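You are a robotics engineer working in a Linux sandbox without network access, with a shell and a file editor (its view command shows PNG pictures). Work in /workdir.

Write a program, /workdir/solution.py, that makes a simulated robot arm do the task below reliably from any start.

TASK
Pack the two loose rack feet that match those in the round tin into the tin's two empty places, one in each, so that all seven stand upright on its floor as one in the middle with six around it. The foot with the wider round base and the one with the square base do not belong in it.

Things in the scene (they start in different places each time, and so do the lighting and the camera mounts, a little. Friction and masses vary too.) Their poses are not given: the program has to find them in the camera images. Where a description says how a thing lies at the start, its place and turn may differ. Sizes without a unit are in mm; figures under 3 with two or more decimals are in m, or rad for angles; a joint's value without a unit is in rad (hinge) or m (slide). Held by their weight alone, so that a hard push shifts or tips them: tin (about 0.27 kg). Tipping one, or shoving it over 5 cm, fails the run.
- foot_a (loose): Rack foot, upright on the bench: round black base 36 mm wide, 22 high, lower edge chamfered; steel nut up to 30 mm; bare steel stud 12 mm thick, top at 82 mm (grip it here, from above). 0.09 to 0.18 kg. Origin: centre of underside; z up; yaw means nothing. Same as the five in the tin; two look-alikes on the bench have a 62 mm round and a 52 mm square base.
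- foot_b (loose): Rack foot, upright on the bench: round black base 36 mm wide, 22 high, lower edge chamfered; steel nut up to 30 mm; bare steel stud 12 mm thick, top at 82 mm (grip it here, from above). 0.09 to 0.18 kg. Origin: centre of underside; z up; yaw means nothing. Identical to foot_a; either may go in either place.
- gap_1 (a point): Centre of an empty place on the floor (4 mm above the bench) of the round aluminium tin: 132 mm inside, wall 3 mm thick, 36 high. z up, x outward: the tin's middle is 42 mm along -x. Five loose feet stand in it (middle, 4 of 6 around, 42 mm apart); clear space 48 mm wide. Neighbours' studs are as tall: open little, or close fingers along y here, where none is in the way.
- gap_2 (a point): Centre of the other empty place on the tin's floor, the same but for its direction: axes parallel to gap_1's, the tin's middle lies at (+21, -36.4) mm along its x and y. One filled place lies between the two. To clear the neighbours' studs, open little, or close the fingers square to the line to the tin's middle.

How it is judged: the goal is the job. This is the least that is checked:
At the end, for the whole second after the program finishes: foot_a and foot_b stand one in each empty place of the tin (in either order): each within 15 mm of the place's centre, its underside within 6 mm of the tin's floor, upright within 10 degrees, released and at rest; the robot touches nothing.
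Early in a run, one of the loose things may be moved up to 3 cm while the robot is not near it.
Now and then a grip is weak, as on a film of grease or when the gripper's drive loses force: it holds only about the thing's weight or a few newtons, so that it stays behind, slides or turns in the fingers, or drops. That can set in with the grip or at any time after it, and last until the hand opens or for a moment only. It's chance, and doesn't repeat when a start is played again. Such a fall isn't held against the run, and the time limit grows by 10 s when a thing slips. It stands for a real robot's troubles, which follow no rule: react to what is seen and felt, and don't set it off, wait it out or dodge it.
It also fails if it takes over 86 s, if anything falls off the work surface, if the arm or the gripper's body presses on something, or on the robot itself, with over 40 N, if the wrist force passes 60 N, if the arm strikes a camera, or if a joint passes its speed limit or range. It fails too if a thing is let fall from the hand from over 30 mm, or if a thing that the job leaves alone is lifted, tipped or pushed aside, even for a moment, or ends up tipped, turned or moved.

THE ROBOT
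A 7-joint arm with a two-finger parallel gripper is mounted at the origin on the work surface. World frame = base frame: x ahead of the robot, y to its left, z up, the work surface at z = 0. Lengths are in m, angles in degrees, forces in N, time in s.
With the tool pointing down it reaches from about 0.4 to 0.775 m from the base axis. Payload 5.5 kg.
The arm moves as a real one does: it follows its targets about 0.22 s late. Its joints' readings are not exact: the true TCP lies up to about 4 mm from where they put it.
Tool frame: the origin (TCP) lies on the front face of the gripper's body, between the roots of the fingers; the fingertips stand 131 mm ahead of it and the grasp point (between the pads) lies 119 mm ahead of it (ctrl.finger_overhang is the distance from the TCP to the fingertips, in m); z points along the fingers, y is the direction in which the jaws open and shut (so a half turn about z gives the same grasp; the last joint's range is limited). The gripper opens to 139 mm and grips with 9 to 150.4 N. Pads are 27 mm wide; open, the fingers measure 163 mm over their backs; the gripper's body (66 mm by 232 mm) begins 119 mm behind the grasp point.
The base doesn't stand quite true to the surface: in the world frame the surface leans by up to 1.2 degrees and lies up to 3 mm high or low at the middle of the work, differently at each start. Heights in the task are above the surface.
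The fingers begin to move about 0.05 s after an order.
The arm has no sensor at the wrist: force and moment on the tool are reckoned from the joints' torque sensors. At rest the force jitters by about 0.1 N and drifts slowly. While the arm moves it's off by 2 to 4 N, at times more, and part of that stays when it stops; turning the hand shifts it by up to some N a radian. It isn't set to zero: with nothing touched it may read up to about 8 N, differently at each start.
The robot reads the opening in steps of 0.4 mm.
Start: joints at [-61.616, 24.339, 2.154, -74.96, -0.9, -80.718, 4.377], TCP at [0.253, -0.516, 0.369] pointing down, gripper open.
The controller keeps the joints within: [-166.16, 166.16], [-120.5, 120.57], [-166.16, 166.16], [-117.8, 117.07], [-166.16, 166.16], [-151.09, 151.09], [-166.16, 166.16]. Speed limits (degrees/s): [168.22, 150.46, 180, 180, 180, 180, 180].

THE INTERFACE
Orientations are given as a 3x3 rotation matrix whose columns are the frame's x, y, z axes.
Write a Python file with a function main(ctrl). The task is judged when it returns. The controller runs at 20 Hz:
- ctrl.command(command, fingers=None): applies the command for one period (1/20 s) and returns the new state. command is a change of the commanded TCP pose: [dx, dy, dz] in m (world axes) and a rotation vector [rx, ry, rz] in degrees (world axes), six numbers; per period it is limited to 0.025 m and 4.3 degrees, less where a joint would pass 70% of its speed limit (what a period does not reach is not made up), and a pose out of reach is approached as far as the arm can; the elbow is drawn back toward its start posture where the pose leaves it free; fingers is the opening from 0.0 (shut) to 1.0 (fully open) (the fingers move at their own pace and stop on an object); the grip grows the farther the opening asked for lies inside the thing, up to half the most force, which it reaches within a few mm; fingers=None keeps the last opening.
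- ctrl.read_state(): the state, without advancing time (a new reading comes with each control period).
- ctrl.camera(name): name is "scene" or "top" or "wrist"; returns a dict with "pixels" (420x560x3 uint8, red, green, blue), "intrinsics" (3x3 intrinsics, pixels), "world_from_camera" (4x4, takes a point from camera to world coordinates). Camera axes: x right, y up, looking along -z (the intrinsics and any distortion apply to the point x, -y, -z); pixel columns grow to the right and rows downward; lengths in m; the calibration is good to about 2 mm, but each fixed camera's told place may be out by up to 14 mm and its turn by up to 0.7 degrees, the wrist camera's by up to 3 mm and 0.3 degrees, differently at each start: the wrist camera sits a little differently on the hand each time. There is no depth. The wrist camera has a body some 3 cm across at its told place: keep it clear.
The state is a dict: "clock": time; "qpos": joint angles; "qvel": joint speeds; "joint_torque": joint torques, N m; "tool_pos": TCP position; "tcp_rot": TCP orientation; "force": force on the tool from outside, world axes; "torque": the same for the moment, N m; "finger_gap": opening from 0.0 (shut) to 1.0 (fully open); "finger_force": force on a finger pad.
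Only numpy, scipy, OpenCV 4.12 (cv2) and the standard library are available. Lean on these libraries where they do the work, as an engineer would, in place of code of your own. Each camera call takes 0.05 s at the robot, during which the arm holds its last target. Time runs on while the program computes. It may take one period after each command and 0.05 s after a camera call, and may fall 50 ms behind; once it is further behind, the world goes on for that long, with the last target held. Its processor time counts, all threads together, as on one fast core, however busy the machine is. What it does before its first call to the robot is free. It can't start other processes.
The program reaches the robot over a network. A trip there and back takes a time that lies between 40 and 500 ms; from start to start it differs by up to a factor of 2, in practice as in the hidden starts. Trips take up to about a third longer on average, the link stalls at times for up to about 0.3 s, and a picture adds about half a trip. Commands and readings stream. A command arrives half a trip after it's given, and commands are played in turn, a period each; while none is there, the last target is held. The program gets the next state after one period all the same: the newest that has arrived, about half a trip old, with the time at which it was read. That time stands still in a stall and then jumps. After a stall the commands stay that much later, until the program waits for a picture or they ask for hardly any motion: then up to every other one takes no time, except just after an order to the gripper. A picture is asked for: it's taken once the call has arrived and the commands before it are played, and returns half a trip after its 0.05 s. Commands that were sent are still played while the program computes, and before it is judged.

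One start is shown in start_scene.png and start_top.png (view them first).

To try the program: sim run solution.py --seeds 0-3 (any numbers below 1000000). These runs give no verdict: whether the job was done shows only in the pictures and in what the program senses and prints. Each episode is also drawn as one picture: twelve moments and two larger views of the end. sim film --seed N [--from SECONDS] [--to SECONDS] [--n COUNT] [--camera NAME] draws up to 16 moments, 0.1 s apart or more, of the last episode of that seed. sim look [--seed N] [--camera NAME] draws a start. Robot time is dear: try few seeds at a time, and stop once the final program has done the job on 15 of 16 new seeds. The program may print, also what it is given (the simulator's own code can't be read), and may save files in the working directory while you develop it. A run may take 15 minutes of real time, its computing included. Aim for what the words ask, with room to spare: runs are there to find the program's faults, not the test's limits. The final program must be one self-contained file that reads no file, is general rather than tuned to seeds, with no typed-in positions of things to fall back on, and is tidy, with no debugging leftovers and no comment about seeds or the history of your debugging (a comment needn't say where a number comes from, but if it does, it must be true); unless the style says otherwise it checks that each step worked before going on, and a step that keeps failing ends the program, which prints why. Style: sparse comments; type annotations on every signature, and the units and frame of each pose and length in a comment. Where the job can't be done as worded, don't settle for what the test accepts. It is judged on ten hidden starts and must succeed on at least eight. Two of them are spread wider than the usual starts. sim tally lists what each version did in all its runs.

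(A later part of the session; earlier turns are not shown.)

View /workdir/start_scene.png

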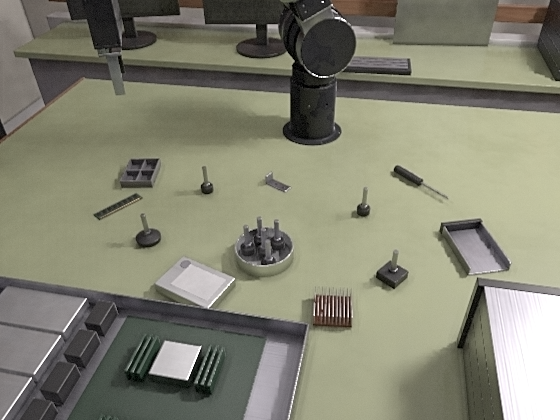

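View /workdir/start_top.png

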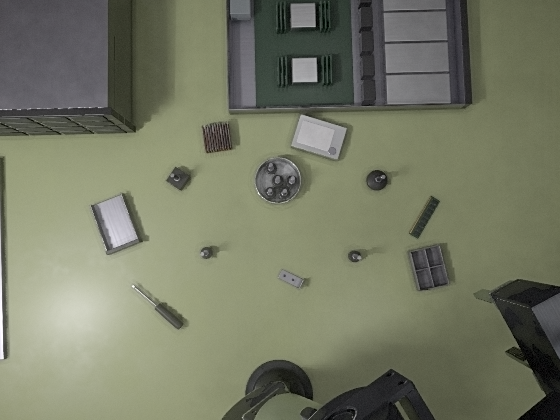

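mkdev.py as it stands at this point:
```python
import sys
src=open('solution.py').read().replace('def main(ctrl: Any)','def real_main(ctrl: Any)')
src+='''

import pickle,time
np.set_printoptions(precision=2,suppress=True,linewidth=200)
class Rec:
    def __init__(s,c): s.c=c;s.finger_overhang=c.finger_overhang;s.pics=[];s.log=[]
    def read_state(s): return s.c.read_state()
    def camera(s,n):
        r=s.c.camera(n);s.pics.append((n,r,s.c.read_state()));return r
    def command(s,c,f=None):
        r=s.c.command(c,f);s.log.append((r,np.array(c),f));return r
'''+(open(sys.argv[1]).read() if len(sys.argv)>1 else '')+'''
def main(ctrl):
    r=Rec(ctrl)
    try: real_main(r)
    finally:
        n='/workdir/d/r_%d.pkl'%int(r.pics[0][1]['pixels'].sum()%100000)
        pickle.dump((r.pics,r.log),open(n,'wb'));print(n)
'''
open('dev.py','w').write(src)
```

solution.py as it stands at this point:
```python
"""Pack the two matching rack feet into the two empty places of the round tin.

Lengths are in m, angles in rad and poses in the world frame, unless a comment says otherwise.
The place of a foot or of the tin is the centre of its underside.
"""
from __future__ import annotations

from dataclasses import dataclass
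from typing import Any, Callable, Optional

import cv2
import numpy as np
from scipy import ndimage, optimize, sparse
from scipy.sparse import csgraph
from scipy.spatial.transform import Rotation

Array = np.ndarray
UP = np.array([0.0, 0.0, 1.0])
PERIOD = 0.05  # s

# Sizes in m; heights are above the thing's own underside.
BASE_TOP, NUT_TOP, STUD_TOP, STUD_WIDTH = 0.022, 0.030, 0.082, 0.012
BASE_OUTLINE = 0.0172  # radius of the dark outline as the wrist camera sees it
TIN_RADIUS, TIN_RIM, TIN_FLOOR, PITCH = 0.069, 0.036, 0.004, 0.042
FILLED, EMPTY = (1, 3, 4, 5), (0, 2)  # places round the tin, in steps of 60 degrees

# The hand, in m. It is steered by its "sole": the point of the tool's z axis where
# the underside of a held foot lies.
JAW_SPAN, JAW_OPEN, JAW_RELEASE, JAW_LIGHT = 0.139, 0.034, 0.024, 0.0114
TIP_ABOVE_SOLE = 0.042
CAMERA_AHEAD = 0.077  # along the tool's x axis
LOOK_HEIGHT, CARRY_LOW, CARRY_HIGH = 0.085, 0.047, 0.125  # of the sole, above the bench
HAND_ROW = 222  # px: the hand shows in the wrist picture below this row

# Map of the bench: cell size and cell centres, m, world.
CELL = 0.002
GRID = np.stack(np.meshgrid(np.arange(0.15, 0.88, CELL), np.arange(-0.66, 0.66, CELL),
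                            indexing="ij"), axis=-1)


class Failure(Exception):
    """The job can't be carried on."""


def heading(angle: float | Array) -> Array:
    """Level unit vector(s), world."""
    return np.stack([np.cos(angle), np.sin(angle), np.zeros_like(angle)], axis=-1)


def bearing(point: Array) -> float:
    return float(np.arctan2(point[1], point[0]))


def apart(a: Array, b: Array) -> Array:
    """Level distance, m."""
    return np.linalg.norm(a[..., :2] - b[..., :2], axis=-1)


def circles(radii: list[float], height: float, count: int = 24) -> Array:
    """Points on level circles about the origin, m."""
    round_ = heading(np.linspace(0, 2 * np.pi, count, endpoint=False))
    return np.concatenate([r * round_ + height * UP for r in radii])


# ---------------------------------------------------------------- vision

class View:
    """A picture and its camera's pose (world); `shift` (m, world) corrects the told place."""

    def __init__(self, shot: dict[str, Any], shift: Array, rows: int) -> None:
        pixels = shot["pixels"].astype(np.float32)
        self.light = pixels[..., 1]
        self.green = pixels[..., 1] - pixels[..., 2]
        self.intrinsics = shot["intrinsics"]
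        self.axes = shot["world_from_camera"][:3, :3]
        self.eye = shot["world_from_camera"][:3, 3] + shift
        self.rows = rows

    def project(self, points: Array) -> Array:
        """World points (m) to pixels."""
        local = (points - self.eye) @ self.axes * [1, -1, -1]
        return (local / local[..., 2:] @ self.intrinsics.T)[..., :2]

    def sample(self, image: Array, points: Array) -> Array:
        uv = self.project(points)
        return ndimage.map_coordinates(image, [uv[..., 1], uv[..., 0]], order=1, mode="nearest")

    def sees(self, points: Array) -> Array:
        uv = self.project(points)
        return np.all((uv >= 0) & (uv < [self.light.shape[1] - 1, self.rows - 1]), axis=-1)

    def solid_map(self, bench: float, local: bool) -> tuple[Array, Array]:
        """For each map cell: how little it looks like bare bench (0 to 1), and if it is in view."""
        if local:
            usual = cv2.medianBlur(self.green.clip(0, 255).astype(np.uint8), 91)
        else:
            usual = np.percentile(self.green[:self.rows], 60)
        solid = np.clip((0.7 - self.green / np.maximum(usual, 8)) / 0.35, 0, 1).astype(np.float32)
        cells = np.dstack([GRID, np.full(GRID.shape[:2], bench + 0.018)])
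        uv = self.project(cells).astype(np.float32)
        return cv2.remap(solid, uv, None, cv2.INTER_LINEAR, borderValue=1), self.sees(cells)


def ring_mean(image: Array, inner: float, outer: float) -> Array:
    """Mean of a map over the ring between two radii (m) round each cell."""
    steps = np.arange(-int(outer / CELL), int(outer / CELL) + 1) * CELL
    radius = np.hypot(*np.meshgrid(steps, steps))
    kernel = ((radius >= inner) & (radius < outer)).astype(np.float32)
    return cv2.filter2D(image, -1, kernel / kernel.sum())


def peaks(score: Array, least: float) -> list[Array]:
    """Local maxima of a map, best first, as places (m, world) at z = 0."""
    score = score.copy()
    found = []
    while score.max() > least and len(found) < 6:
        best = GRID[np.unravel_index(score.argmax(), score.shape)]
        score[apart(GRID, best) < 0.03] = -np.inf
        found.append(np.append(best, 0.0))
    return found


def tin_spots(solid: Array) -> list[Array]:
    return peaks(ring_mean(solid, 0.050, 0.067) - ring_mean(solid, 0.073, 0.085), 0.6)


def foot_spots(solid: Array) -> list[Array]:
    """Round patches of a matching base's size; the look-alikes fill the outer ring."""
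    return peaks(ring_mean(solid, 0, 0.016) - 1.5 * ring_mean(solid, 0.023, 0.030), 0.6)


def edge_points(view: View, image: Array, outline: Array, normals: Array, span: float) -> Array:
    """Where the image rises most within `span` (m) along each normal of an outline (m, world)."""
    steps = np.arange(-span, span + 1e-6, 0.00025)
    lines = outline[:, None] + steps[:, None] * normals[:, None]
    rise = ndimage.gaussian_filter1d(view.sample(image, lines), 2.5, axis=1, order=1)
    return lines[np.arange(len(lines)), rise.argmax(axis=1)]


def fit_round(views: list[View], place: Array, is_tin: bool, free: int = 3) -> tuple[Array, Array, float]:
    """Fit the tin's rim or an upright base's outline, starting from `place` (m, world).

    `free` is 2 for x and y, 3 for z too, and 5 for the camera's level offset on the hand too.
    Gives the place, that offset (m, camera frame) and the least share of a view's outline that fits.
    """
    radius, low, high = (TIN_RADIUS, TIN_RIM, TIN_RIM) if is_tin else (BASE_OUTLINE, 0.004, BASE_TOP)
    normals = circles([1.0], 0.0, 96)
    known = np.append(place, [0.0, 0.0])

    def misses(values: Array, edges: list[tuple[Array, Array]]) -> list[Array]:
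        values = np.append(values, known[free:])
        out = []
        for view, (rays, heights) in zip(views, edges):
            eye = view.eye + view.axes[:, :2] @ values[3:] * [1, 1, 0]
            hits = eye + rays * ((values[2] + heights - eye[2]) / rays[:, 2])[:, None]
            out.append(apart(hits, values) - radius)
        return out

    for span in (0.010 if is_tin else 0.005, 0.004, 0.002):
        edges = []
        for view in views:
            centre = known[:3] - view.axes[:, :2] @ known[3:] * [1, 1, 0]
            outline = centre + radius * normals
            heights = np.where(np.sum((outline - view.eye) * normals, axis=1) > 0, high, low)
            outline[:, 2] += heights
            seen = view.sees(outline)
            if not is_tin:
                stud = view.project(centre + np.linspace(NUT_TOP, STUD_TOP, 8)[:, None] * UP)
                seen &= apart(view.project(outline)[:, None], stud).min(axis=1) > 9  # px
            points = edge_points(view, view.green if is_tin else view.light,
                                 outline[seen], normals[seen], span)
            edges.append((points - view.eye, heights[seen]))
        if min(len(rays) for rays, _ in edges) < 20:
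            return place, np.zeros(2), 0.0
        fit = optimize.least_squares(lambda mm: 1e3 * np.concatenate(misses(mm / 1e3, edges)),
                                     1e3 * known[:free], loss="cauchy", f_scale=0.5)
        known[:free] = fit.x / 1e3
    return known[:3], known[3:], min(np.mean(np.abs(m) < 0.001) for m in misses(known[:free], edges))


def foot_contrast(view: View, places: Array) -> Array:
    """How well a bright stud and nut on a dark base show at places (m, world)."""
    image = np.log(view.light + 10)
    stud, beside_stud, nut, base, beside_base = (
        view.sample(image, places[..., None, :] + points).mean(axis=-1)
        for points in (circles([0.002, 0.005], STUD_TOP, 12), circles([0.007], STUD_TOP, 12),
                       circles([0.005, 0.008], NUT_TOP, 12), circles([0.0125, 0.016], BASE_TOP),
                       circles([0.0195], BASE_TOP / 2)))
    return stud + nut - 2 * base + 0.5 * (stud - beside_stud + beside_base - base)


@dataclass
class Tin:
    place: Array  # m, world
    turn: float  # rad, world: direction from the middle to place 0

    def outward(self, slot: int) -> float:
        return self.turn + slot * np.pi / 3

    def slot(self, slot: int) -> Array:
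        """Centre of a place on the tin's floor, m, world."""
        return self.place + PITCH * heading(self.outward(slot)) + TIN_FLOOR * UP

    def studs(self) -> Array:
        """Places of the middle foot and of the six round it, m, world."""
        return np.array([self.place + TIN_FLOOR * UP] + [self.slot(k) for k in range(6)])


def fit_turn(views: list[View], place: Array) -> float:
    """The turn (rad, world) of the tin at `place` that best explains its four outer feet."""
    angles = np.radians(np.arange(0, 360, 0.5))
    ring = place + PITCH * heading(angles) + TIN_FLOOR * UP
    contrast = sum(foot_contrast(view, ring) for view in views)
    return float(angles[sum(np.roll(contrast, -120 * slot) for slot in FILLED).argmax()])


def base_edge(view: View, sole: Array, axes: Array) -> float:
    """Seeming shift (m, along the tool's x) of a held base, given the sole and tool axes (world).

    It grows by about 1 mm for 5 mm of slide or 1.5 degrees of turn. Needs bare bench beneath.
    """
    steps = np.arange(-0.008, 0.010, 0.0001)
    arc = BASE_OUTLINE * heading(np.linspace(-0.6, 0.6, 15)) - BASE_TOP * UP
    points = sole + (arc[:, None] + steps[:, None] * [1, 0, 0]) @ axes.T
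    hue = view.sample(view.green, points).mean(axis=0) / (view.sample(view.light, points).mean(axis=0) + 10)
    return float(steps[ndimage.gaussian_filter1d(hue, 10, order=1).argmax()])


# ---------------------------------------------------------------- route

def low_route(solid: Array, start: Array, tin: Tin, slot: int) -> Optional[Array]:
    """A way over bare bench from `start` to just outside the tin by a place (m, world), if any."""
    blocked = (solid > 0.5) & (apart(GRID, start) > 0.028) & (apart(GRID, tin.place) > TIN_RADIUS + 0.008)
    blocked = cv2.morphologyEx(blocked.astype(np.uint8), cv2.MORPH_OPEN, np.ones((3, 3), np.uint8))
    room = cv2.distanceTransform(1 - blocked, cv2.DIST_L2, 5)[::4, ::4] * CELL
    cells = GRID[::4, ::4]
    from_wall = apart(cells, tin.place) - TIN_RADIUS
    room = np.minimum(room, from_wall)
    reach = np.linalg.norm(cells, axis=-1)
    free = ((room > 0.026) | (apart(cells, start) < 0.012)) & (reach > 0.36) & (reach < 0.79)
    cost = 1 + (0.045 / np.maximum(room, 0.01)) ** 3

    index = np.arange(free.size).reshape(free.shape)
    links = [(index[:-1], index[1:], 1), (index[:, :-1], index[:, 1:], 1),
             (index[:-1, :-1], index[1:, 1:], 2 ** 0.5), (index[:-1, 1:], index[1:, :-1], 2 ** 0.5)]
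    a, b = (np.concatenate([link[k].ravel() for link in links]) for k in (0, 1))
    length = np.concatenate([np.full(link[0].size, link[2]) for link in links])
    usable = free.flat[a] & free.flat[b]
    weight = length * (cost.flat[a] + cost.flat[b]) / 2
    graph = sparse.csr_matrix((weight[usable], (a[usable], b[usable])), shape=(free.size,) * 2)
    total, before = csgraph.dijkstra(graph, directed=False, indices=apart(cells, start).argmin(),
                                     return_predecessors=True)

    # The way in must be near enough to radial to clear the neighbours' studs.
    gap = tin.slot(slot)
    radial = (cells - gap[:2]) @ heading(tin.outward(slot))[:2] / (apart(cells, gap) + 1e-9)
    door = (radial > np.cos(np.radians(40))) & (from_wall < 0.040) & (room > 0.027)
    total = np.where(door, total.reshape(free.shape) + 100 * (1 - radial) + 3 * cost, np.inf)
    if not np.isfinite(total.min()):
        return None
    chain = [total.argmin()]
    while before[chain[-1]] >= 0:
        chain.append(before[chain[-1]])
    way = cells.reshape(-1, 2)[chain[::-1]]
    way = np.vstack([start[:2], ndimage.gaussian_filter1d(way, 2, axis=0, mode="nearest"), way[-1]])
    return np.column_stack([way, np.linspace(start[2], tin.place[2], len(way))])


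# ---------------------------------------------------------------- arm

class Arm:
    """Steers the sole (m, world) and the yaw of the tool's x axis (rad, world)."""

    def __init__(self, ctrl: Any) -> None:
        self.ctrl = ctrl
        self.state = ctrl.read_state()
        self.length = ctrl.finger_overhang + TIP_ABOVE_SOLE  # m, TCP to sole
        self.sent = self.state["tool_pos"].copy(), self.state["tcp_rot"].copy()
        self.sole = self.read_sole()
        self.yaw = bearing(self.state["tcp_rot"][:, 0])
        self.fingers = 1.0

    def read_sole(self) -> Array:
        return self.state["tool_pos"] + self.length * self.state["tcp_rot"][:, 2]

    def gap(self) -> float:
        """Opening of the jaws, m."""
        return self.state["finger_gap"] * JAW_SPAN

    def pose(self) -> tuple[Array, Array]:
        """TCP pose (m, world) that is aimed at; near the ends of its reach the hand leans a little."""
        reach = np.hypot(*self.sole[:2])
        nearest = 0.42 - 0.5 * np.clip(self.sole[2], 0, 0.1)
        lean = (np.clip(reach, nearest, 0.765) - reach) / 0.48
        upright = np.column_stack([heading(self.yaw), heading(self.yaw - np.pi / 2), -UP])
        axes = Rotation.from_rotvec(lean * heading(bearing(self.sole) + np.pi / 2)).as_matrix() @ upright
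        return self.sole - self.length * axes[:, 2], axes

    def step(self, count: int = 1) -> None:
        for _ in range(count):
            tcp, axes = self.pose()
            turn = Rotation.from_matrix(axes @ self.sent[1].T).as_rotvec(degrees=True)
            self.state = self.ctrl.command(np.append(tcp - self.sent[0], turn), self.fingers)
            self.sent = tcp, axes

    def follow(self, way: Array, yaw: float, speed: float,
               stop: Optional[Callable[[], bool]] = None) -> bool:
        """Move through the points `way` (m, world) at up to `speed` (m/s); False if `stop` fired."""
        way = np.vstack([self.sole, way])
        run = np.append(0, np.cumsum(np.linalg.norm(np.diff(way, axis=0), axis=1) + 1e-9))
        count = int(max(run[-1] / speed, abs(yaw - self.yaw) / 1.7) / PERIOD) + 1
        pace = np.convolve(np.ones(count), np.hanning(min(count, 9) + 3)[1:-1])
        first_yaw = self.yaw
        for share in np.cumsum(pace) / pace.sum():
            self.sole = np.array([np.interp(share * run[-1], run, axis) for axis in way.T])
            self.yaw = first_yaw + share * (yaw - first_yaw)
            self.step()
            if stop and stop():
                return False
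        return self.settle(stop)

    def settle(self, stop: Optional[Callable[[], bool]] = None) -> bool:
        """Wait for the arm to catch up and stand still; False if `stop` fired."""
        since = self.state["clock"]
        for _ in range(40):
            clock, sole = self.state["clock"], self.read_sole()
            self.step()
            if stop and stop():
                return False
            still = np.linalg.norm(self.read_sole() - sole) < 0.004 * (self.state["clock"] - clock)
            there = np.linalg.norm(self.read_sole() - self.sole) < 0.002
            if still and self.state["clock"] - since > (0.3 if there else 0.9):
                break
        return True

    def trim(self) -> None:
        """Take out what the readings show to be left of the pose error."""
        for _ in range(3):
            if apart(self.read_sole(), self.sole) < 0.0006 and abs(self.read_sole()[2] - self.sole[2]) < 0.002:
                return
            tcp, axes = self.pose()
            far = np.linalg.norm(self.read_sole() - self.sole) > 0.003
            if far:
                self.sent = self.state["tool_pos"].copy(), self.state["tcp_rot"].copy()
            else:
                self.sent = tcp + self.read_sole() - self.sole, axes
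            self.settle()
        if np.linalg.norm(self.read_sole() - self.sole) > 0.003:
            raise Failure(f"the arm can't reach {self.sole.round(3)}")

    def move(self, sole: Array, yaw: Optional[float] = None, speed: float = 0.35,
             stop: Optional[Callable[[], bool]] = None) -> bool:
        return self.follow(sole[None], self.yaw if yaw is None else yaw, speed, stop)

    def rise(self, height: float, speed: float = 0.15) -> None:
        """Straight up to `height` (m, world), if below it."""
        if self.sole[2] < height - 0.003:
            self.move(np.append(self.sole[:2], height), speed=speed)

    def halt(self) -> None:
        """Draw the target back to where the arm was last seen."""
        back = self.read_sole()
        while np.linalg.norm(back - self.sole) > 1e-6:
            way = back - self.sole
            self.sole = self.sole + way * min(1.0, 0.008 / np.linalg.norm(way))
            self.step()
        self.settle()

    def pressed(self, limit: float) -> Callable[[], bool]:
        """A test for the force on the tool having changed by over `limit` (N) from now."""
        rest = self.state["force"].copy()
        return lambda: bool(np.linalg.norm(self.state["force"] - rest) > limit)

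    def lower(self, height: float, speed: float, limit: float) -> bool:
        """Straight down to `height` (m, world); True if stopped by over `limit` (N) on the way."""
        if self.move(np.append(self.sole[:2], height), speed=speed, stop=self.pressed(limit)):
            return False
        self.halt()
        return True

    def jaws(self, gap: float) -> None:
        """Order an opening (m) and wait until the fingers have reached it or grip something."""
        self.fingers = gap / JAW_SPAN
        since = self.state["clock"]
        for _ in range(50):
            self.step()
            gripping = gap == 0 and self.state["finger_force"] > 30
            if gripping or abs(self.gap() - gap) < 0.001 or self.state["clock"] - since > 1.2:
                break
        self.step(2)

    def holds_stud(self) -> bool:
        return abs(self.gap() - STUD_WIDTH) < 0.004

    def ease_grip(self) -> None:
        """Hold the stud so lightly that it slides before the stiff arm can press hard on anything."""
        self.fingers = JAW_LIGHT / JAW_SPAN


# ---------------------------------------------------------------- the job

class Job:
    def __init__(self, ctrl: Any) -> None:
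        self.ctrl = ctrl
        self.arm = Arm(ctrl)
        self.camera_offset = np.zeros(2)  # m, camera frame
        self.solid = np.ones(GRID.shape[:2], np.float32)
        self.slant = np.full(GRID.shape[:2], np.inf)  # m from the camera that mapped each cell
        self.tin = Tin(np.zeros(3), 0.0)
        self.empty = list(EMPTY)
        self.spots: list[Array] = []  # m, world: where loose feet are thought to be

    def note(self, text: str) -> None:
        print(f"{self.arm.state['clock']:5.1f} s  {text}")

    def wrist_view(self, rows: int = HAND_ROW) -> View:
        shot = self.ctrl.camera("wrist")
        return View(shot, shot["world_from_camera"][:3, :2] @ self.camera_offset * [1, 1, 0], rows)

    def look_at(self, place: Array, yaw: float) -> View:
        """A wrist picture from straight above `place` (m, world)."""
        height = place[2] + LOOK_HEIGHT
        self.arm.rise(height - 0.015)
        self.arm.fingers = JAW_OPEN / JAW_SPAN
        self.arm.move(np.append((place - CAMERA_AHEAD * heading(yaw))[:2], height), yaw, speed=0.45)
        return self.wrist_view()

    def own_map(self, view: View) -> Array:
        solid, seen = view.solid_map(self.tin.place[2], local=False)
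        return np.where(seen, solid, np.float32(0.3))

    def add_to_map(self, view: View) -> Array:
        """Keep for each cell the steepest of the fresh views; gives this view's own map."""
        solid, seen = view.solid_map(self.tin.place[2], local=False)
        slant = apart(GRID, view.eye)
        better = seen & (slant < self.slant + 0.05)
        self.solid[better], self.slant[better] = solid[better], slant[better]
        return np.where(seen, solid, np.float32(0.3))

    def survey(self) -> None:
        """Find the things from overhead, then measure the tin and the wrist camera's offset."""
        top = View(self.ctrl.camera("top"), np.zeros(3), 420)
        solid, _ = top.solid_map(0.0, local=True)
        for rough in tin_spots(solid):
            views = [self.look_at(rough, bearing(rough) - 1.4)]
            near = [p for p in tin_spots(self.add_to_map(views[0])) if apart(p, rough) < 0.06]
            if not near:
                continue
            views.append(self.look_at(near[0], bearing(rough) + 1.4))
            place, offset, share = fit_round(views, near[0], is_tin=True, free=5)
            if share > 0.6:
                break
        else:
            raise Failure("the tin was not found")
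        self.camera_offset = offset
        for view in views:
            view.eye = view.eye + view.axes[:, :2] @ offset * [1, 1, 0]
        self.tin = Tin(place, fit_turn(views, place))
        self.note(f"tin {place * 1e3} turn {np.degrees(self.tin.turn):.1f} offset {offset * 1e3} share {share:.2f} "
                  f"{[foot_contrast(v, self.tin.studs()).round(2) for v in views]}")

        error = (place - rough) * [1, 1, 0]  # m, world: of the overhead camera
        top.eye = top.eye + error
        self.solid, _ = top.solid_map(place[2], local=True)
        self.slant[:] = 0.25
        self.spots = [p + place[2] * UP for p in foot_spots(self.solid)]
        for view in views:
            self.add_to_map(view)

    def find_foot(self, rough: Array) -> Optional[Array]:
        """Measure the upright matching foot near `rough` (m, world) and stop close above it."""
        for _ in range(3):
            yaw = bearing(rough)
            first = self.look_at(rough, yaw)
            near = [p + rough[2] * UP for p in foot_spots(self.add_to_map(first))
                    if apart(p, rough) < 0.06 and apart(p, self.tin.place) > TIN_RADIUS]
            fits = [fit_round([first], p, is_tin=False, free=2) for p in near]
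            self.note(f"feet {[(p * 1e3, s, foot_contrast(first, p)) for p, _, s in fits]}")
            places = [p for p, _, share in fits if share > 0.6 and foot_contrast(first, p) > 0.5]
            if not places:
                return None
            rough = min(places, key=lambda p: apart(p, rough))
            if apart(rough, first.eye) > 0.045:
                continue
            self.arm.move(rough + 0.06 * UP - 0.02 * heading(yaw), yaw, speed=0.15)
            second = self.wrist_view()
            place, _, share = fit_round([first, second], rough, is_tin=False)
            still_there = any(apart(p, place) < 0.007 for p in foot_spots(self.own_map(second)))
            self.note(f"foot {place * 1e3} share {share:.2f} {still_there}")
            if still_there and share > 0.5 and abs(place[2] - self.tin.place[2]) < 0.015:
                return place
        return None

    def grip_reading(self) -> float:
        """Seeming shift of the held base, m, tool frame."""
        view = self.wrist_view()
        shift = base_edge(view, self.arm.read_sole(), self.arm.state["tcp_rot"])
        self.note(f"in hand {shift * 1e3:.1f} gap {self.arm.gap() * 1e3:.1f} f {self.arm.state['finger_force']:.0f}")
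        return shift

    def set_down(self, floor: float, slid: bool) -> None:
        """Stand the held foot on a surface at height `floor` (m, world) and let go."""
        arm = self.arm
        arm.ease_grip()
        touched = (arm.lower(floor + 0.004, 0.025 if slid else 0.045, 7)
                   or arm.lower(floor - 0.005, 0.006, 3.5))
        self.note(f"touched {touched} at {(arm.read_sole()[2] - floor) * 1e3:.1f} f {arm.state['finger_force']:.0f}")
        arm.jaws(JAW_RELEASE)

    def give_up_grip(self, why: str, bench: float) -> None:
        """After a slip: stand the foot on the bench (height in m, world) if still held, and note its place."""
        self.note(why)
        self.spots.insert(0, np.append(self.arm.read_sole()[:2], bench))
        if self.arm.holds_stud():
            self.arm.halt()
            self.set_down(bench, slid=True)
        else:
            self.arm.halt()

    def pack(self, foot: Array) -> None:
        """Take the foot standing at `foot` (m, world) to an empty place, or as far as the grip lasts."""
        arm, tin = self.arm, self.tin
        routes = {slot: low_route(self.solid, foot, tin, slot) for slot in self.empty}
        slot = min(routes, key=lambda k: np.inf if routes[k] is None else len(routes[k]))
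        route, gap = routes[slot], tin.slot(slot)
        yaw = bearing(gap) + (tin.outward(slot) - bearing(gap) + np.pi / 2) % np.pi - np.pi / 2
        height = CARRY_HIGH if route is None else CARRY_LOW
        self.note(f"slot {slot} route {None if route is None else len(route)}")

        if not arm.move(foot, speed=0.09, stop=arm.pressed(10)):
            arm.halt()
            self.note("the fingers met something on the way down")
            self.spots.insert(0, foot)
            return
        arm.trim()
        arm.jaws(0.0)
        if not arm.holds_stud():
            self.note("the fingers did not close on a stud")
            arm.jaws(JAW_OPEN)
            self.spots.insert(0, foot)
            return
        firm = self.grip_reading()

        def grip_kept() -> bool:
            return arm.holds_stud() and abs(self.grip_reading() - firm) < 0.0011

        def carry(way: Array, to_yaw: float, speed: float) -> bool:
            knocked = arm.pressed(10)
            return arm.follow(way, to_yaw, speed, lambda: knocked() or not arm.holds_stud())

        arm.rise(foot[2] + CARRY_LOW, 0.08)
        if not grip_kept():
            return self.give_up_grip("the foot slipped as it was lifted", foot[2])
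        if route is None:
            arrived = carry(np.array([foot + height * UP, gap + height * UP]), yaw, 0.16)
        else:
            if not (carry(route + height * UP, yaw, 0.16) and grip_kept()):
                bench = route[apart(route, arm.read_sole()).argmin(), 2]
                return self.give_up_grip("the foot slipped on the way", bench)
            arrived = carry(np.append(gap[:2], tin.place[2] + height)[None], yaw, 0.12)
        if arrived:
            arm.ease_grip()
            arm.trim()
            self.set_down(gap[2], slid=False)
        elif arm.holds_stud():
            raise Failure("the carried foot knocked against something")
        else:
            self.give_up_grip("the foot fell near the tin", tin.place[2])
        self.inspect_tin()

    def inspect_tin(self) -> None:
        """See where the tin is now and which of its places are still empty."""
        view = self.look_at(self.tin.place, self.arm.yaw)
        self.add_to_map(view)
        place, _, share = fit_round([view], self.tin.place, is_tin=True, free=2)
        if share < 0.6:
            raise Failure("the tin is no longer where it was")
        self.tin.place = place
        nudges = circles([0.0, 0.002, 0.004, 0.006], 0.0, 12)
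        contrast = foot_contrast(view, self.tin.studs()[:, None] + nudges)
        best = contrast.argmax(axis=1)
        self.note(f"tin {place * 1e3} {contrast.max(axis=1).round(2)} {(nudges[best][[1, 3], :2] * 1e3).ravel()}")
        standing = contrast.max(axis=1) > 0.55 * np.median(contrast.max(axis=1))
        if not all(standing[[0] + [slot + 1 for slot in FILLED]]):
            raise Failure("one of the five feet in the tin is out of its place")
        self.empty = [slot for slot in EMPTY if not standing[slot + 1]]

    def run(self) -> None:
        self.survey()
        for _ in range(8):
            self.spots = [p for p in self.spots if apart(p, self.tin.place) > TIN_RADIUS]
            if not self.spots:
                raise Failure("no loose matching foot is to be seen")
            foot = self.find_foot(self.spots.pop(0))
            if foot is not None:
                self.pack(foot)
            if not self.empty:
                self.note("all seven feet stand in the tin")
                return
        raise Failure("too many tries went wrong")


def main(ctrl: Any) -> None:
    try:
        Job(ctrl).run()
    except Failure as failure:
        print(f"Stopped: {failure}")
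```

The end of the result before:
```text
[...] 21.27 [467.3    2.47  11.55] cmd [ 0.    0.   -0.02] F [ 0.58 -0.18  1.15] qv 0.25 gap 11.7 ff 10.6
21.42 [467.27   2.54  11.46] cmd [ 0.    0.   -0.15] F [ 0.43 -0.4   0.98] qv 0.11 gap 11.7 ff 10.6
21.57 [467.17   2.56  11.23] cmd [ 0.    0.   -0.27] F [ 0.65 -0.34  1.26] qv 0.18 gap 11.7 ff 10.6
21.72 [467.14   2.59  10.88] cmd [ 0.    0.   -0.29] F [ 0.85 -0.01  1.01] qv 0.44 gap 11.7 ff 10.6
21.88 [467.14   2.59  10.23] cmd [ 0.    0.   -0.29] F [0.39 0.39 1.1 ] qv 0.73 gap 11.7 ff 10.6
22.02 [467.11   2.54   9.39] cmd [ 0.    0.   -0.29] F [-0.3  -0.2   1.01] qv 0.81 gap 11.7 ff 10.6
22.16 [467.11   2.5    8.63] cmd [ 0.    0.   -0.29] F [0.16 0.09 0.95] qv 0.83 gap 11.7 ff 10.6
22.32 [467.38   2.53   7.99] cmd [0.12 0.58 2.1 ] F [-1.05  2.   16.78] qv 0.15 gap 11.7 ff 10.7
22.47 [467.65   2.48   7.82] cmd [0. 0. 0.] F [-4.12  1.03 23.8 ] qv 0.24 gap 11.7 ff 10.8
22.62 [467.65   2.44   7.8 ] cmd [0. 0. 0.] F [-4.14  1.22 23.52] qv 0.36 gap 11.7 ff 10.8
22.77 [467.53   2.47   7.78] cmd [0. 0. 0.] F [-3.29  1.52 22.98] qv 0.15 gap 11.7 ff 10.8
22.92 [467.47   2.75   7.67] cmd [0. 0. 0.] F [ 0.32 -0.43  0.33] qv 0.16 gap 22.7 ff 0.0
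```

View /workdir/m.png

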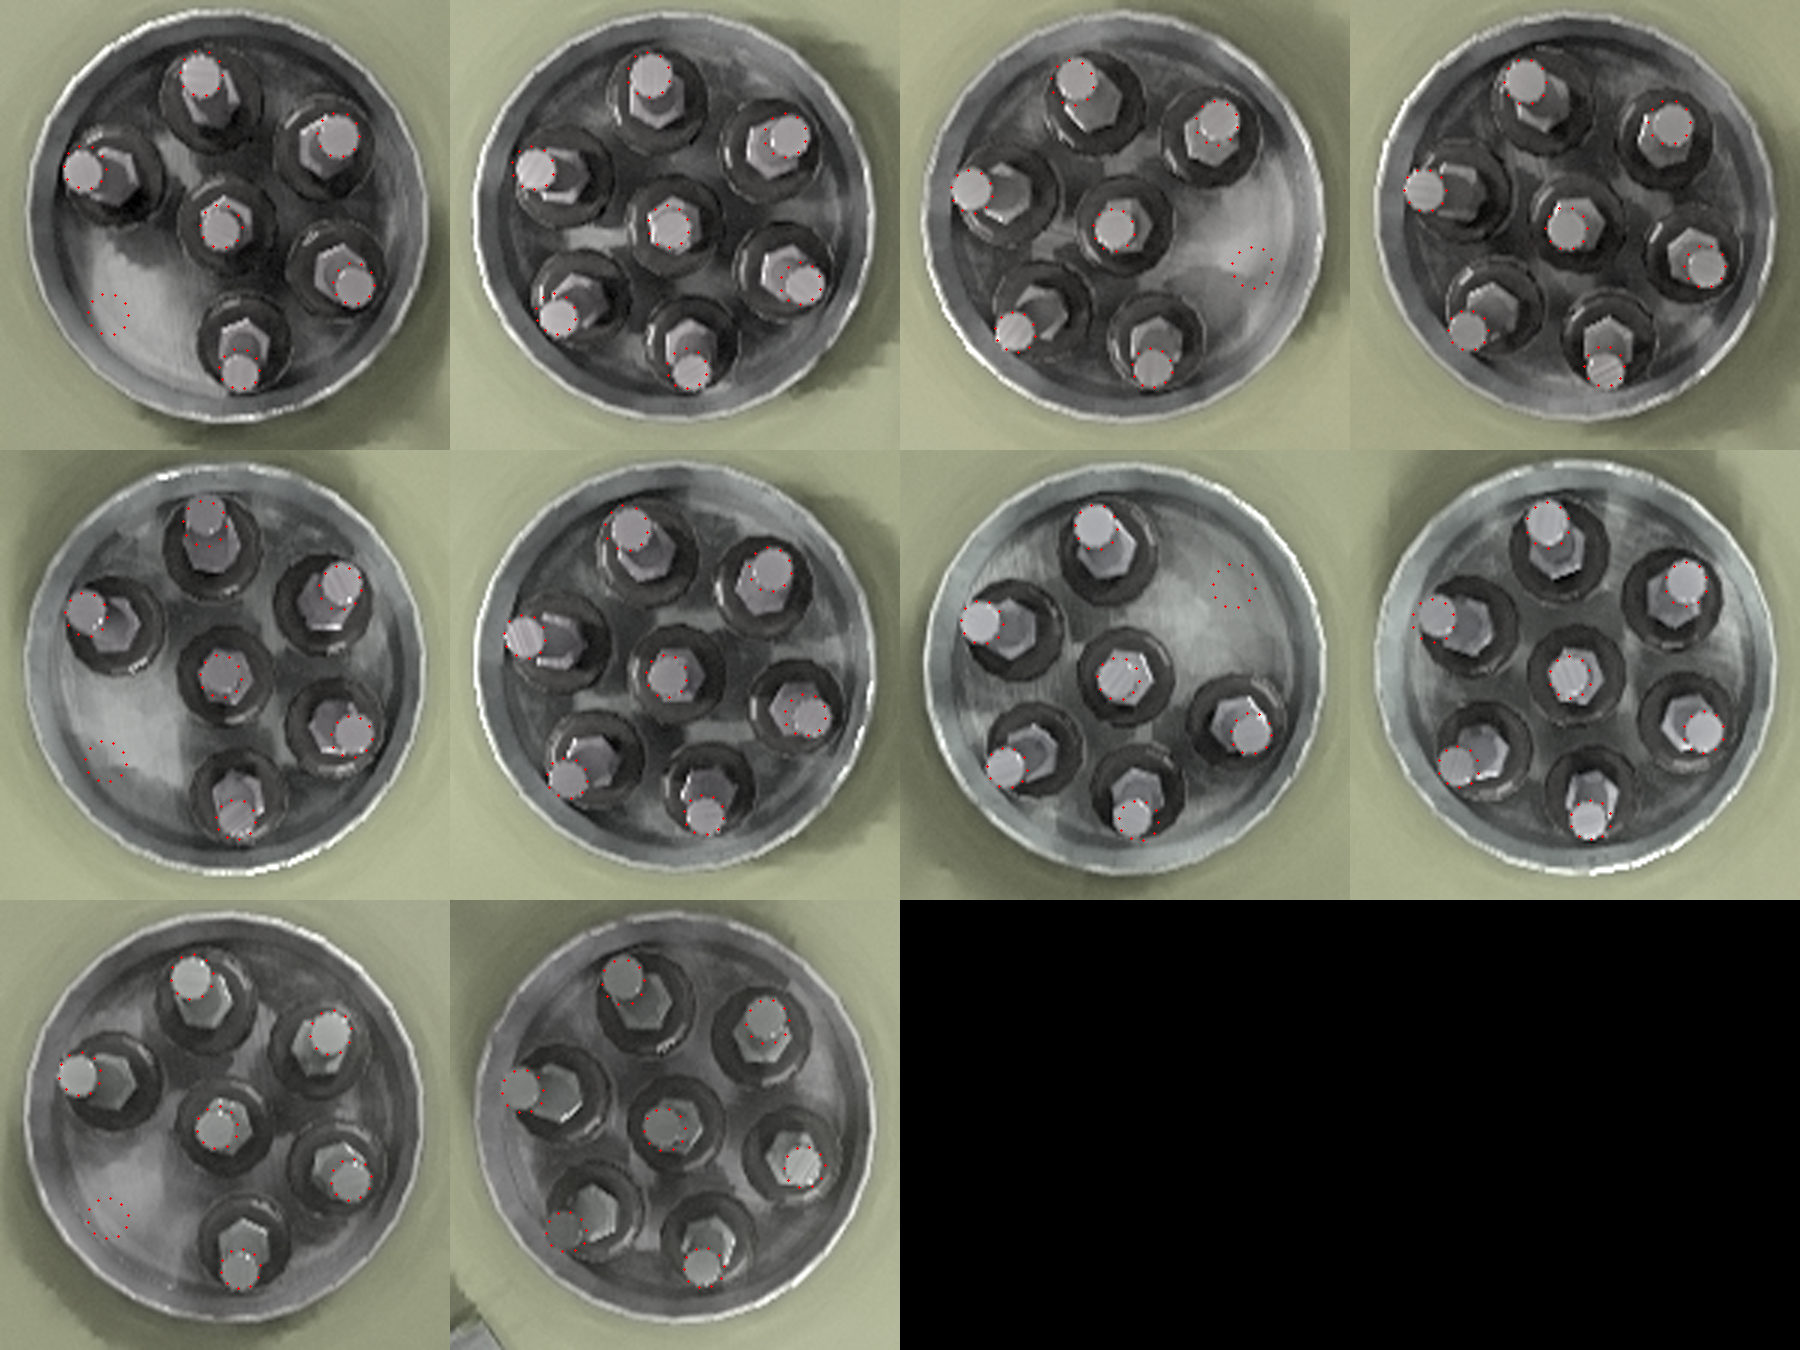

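```bash
cd /workdir; python3 - <<'E'
s=open('solution.py').read()
def cut(a,b,new):
    global s
    i=s.index(a);j=s.index(b,i);s=s[:i]+new+s[j:]
def rep(a,b):
    global s
    assert a in s,a
    s=s.replace(a,b)
cut("    steps = np.arange(-0.008, 0.010","# ---------------------------------------------------------------- route",'''    steps = np.arange(-0.008, 0.010, 0.0001)
    arc = BASE_OUTLINE * heading(np.linspace(-0.6, 0.6, 15)) - 0.004 * UP
    light = view.sample(view.light, sole + (arc[:, None] + steps[:, None] * [1, 0, 0]) @ axes.T)
    rise = np.median(ndimage.gaussian_filter1d(light, 6, axis=1, order=1), axis=0)
    edges = (rise == ndimage.maximum_filter1d(rise, 15)) & (rise >= 0.4 * rise.max())
    return float(steps[edges].max(initial=steps[0]))


''')
rep('''@dataclass
class Tin''','''def nut_contrast(view: View, places: Array) -> Array:
    """Log brightness of nut over base of an upright foot within 8 mm of each place (m, world)."""
    image = np.log(view.light + 10)
    tried = places[..., None, None, :] + circles([0.0, 0.002, 0.004, 0.006, 0.008], 0.0, 16)[:, None]
    nut = view.sample(image, tried + circles([0.0075], NUT_TOP))
    base = view.sample(image, tried + circles([0.013], BASE_TOP))
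    return np.median(nut - base, axis=-1).max(axis=-1)


@dataclass
class Tin''')
cut("    def trim(","    def move(",'''    def trim(self) -> None:
        """Make up for motion that the controller cut short."""
        for _ in range(3):
            if np.linalg.norm(self.read_sole() - self.sole) < 0.0025:
                return
            self.sent = self.state["tool_pos"].copy(), self.state["tcp_rot"].copy()
            self.settle()
        raise Failure(f"the arm can't reach {self.sole.round(3)}")

''')
rep("abs(yaw - self.yaw) / 1.7","abs(yaw - self.yaw) / 1.5")
rep("yaw, speed=0.45)\n","yaw, speed=0.4)\n        self.arm.trim()\n")
rep("foot_contrast(first, p) > 0.5","nut_contrast(first, p) > 0.25")
rep("foot_contrast(first, p))","nut_contrast(first, p))")
cut("        firm = self.grip_reading()","    def inspect_tin",'''
        def carry(way: Array, speed: float) -> bool:
            knocked = arm.pressed(15)
            return arm.follow(way, yaw, speed, lambda: knocked() or not arm.holds_stud())

        arm.rise(foot[2] + CARRY_LOW, 0.08)
        lifted = self.grip_reading()
        if not arm.holds_stud() or abs(lifted) > 0.0016:
            return self.give_up_grip("the foot slipped as it was lifted", foot[2])
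        if route is None:
            arrived = carry(np.array([foot + height * UP, gap + height * UP]), 0.16)
        else:
            if not (carry(route + height * UP, 0.16) and abs(self.grip_reading() - lifted) < 0.001):
                bench = route[apart(route, arm.read_sole()).argmin(), 2]
                return self.give_up_grip("the foot slipped on the way", bench)
            arrived = carry(np.append(gap[:2], tin.place[2] + height)[None], 0.12)
        if arrived:
            arm.trim()
            self.set_down(gap[2], slid=False)
        elif arm.holds_stud():
            raise Failure("the carried foot knocked against something")
        else:
            self.give_up_grip("the foot fell near the tin", tin.place[2])
        self.inspect_tin()

''')
cut("        nudges = circles","        if not all(standing",'''        contrast = nut_contrast(view, self.tin.studs())
        self.note(f"tin {place * 1e3} {contrast}")
        standing = contrast > 0.5 * np.median(contrast)
''')
rep('''share {share:.2f} "
                  f"{[foot_contrast(v, self.tin.studs()).round(2) for v in views]}")''','''share {share:.2f}")''')
open('solution.py','w').write(s)
E
cat >> mkdev.py <<'E'
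s=open('dev.py').read()
s+='''        L=[(x['clock'],x['finger_force'],x['finger_gap']*139,f) for x,c,f in r.log];w=[round(t,1) for i,(t,ff,g,f) in enumerate(L) if i>12 and all(l[3]==0 for l in L[i-12:i+1]) and ff<65]
        if w: print('WEAK',w[0],w[-1],len(w))
'''
open('dev.py','w').write(s)
E
python3 mkdev.py; sim run dev.py --seeds 20-27 | grep -v "feet \[\|drawn"
```

```text
seed 20: ran (47.98 s, 0.63 s of it while the program computed)
  peaks (forces smoothed over 0.04 s; joint_speed as a share of its limit): {'wrist_N': 21.19, 'joint_speed': 0.49}
  printed:
      6.3 s  tin [577.25 -31.11   2.66] turn 8.0 offset [-0.47  1.42] share 1.00
     10.5 s  foot [539.92 299.98  -1.42] share 0.90 True
     10.5 s  slot 2 route 33
     14.4 s  in hand 1.0 gap 10.6 f 75
     17.1 s  in hand 1.0 gap 10.6 f 75
     22.7 s  touched True at -0.8 f 11
     25.8 s  tin [577.11 -30.74   2.66] [0.75 0.14 0.68 0.7  0.65 0.72 0.68]
     30.0 s  foot [436.19 343.31  -1.44] share 0.94 True
     30.0 s  slot 0 route 46
     34.0 s  in hand 1.3 gap 10.6 f 75
     38.2 s  in hand 0.4 gap 10.6 f 75
     43.1 s  touched True at 2.4 f 11
     46.3 s  tin [577.32 -30.94   2.66] [0.77 0.76 0.66 0.67 0.68 0.72 0.72]
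     46.3 s  all seven feet stand in the tin
    /workdir/d/r_64757.pkl
seed 21: ran (45.12 s, 0.68 s of it while the program computed)
  peaks (forces smoothed over 0.04 s; joint_speed as a share of its limit): {'wrist_N': 18.08, 'joint_speed': 0.49}
  printed:
      6.2 s  tin [ 636.41 -100.57    0.65] turn 211.5 offset [-1.66 -0.19] share 0.99
     10.5 s  foot [ 525.05 -206.96    3.96] share 0.97 True
     10.5 s  slot 0 route 8
     14.1 s  in hand -0.9 gap 10.6 f 75
     16.0 s  in hand -0.2 gap 10.6 f 75
     20.7 s  touched True at 2.2 f 11
     23.4 s  tin [ 636.57 -100.21    0.65] [0.89 0.75 0.74 0.08 0.91 0.69 0.85]
     27.6 s  foot [499.76 217.83   2.12] share 0.94 True
     27.6 s  slot 2 route 51
     31.3 s  in hand -0.1 gap 10.6 f 75
     35.5 s  in hand 0.3 gap 10.6 f 75
     40.4 s  touched True at 2.4 f 11
     43.5 s  tin [ 636.56 -100.29    0.65] [0.8  0.72 0.75 0.7  0.86 0.76 0.86]
     43.5 s  all seven feet stand in the tin
    /workdir/d/r_98736.pkl
seed 22: ran (45.56 s, 0.7 s of it while the program computed)
  peaks (forces smoothed over 0.04 s; joint_speed as a share of its limit): {'wrist_N': 23.52, 'joint_speed': 0.52}
  printed:
      6.4 s  tin [478.29   6.68  -2.99] turn 55.5 offset [-1.07  1.44] share 1.00
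     11.1 s  foot [ 390.52 -216.51   -0.47] share 0.91 True
     11.1 s  slot 2 route 31
     14.8 s  in hand -0.2 gap 10.6 f 75
     17.4 s  in hand -0.5 gap 10.6 f 75
     22.3 s  touched True at 0.7 f 11
     25.0 s  tin [478.42   6.84  -2.99] [0.87 0.06 0.84 0.88 0.89 0.99 0.82]
     28.8 s  foot [500.53 349.24  -3.25] share 0.85 True
     28.8 s  slot 0 route 34
     32.6 s  in hand -0.5 gap 10.6 f 75
     35.7 s  in hand -0.0 gap 10.6 f 75
     40.8 s  touched True at 0.6 f 11
     43.9 s  tin [478.29   6.94  -2.99] [0.86 0.81 0.88 0.88 0.85 0.98 0.78]
     43.9 s  all seven feet stand in the tin
    /workdir/d/r_28389.pkl
seed 23: ran (54.68 s, 0.86 s of it while the program computed)
  peaks (forces smoothed over 0.04 s; joint_speed as a share of its limit): {'wrist_N': 21.86, 'joint_speed': 0.48}
  printed:
      6.3 s  tin [675.77 -65.13   5.68] turn 221.0 offset [-1.66  2.32] share 1.00
     10.6 s  foot [587.11 349.33   1.02] share 0.91 True
     10.6 s  slot 2 route 62
     14.7 s  in hand -0.0 gap 10.6 f 75
     19.1 s  in hand -0.3 gap 10.6 f 75
     24.4 s  touched True at 0.7 f 11
     27.5 s  tin [675.93 -64.9    5.68] [0.97 0.1  0.82 0.85 0.87 0.83 0.8 ]
     31.0 s  foot [ 557.48 -284.31    9.38] share 0.95 True
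     31.0 s  slot 0 route 21
     34.7 s  in hand 8.5 gap 0.4 f 0
     34.7 s  the foot slipped as it was lifted
     39.0 s  foot [ 557.24 -284.01   10.33] share 0.95 True
     39.0 s  slot 0 route 21
     43.0 s  in hand 0.6 gap 10.6 f 75
     45.2 s  in hand 1.0 gap 10.6 f 75
     49.8 s  touched True at 3.4 f 11
     53.0 s  tin [675.81 -64.77   5.68] [0.93 1.04 0.79 0.86 0.71 0.88 0.82]
     53.0 s  all seven feet stand in the tin
    /workdir/d/r_39407.pkl
    WEAK 33.5 36.1 49
seed 24: ran (45.74 s, 0.63 s of it while the program computed)
  peaks (forces smoothed over 0.04 s; joint_speed as a share of its limit): {'wrist_N': 22.02, 'joint_speed': 0.49}
  printed:
      6.4 s  tin [629.79  85.86   1.7 ] turn 2.0 offset [ 1.92 -1.97] share 1.00
     10.5 s  foot [ 639.51 -239.35   -1.87] share 0.97 True
     10.5 s  slot 0 route 44
     14.3 s  in hand -0.0 gap 11.0 f 43
     17.6 s  in hand -0.0 gap 11.0 f 43
     22.6 s  touched True at 1.0 f 11
     25.7 s  tin [629.73  86.12   1.7 ] [0.95 0.8  0.81 0.11 0.74 0.85 0.79]
     29.8 s  foot [549.8  362.97   6.35] share 0.95 True
     29.8 s  slot 2 route 27
     33.5 s  in hand -0.2 gap 10.6 f 75
     36.1 s  in hand -0.0 gap 10.6 f 75
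     41.5 s  touched True at 1.4 f 11
     44.0 s  tin [629.75  86.12   1.7 ] [0.81 0.74 0.81 0.55 0.88 0.7  0.67]
     44.0 s  all seven feet stand in the tin
    /workdir/d/r_40718.pkl
    WEAK 13.1 19.3 117
seed 25: ran (41.93 s, 0.68 s of it while the program computed)
  peaks (forces smoothed over 0.04 s; joint_speed as a share of its limit): {'wrist_N': 25.93, 'joint_speed': 0.5}
  printed:
      5.7 s  tin [ 488.58 -175.82    1.07] turn 312.0 offset [1.84 1.68] share 0.98
      9.7 s  foot [ 490.84 -316.43    4.84] share 0.73 True
      9.7 s  slot 0 route 14
     13.3 s  in hand -0.3 gap 10.6 f 75
     15.0 s  in hand -0.6 gap 10.6 f 75
     19.5 s  touched True at 3.3 f 11
     22.5 s  tin [ 488.67 -175.65    1.07] [0.8  0.77 0.69 0.13 0.73 0.86 0.79]
     25.9 s  foot [ 632.87 -274.71    2.59] share 0.92 True
     25.9 s  slot 2 route 33
     29.5 s  in hand -0.4 gap 10.6 f 75
     32.3 s  in hand -0.1 gap 10.6 f 75
     37.1 s  touched True at 2.6 f 12
     40.3 s  tin [ 488.54 -175.42    1.07] [0.8  0.7  0.65 0.72 0.74 0.78 0.74]
     40.3 s  all seven feet stand in the tin
    /workdir/d/r_11687.pkl
seed 26: ran (42.58 s, 0.67 s of it while the program computed)
  peaks (forces smoothed over 0.04 s; joint_speed as a share of its limit): {'wrist_N': 23.97, 'joint_speed': 0.52}
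  printed:
      6.2 s  tin [474.85  63.36  -3.24] turn 76.5 offset [0.13 3.42] share 1.00
     10.4 s  foot [ 455.9  -172.64    0.29] share 0.84 True
     10.4 s  slot 2 route 28
     14.1 s  in hand 0.5 gap 10.6 f 75
     16.5 s  in hand 0.7 gap 10.6 f 75
     21.1 s  touched True at 2.0 f 11
     23.8 s  tin [474.72  63.53  -3.24] [0.84 0.1  0.67 0.71 0.64 0.7  0.73]
     27.2 s  foot [402.   199.44  -0.46] share 0.77 True
     27.2 s  slot 0 route 13
     31.3 s  in hand 1.1 gap 10.6 f 75
     33.1 s  in hand 1.4 gap 10.6 f 75
     37.7 s  touched True at 2.7 f 11
     41.0 s  tin [474.69  63.64  -3.24] [0.9  0.7  0.8  0.64 0.71 0.68 0.69]
     41.0 s  all seven feet stand in the tin
    /workdir/d/r_86357.pkl
seed 27: ran (47.08 s, 0.7 s of it while the program computed)
  peaks (forces smoothed over 0.04 s; joint_speed as a share of its limit): {'wrist_N': 22.45, 'joint_speed': 0.59}
  printed:
      6.4 s  tin [518.6   42.18   0.47] turn 296.5 offset [-3.23  0.21] share 1.00
     10.6 s  foot [568.4  303.12   4.89] share 0.87 True
     10.6 s  slot 2 route 23
     14.3 s  in hand -0.6 gap 10.6 f 75
     16.7 s  in hand -0.1 gap 10.6 f 75
     21.9 s  touched True at 0.4 f 11
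     25.0 s  tin [518.51  42.48   0.47] [0.88 0.08 0.82 0.83 0.8  0.7  0.8 ]
     29.6 s  foot [ 557.23 -445.48   -3.52] share 0.96 True
     29.6 s  slot 0 route 52
     33.7 s  in hand 0.1 gap 10.6 f 75
     37.4 s  in hand -0.1 gap 10.6 f 75
     42.4 s  touched True at 0.8 f 11
     45.5 s  tin [518.55  42.44   0.47] [0.83 0.8  0.81 0.82 0.79 0.69 0.82]
     45.5 s  all seven feet stand in the tin
    /workdir/d/r_69596.pkl
8 run
```

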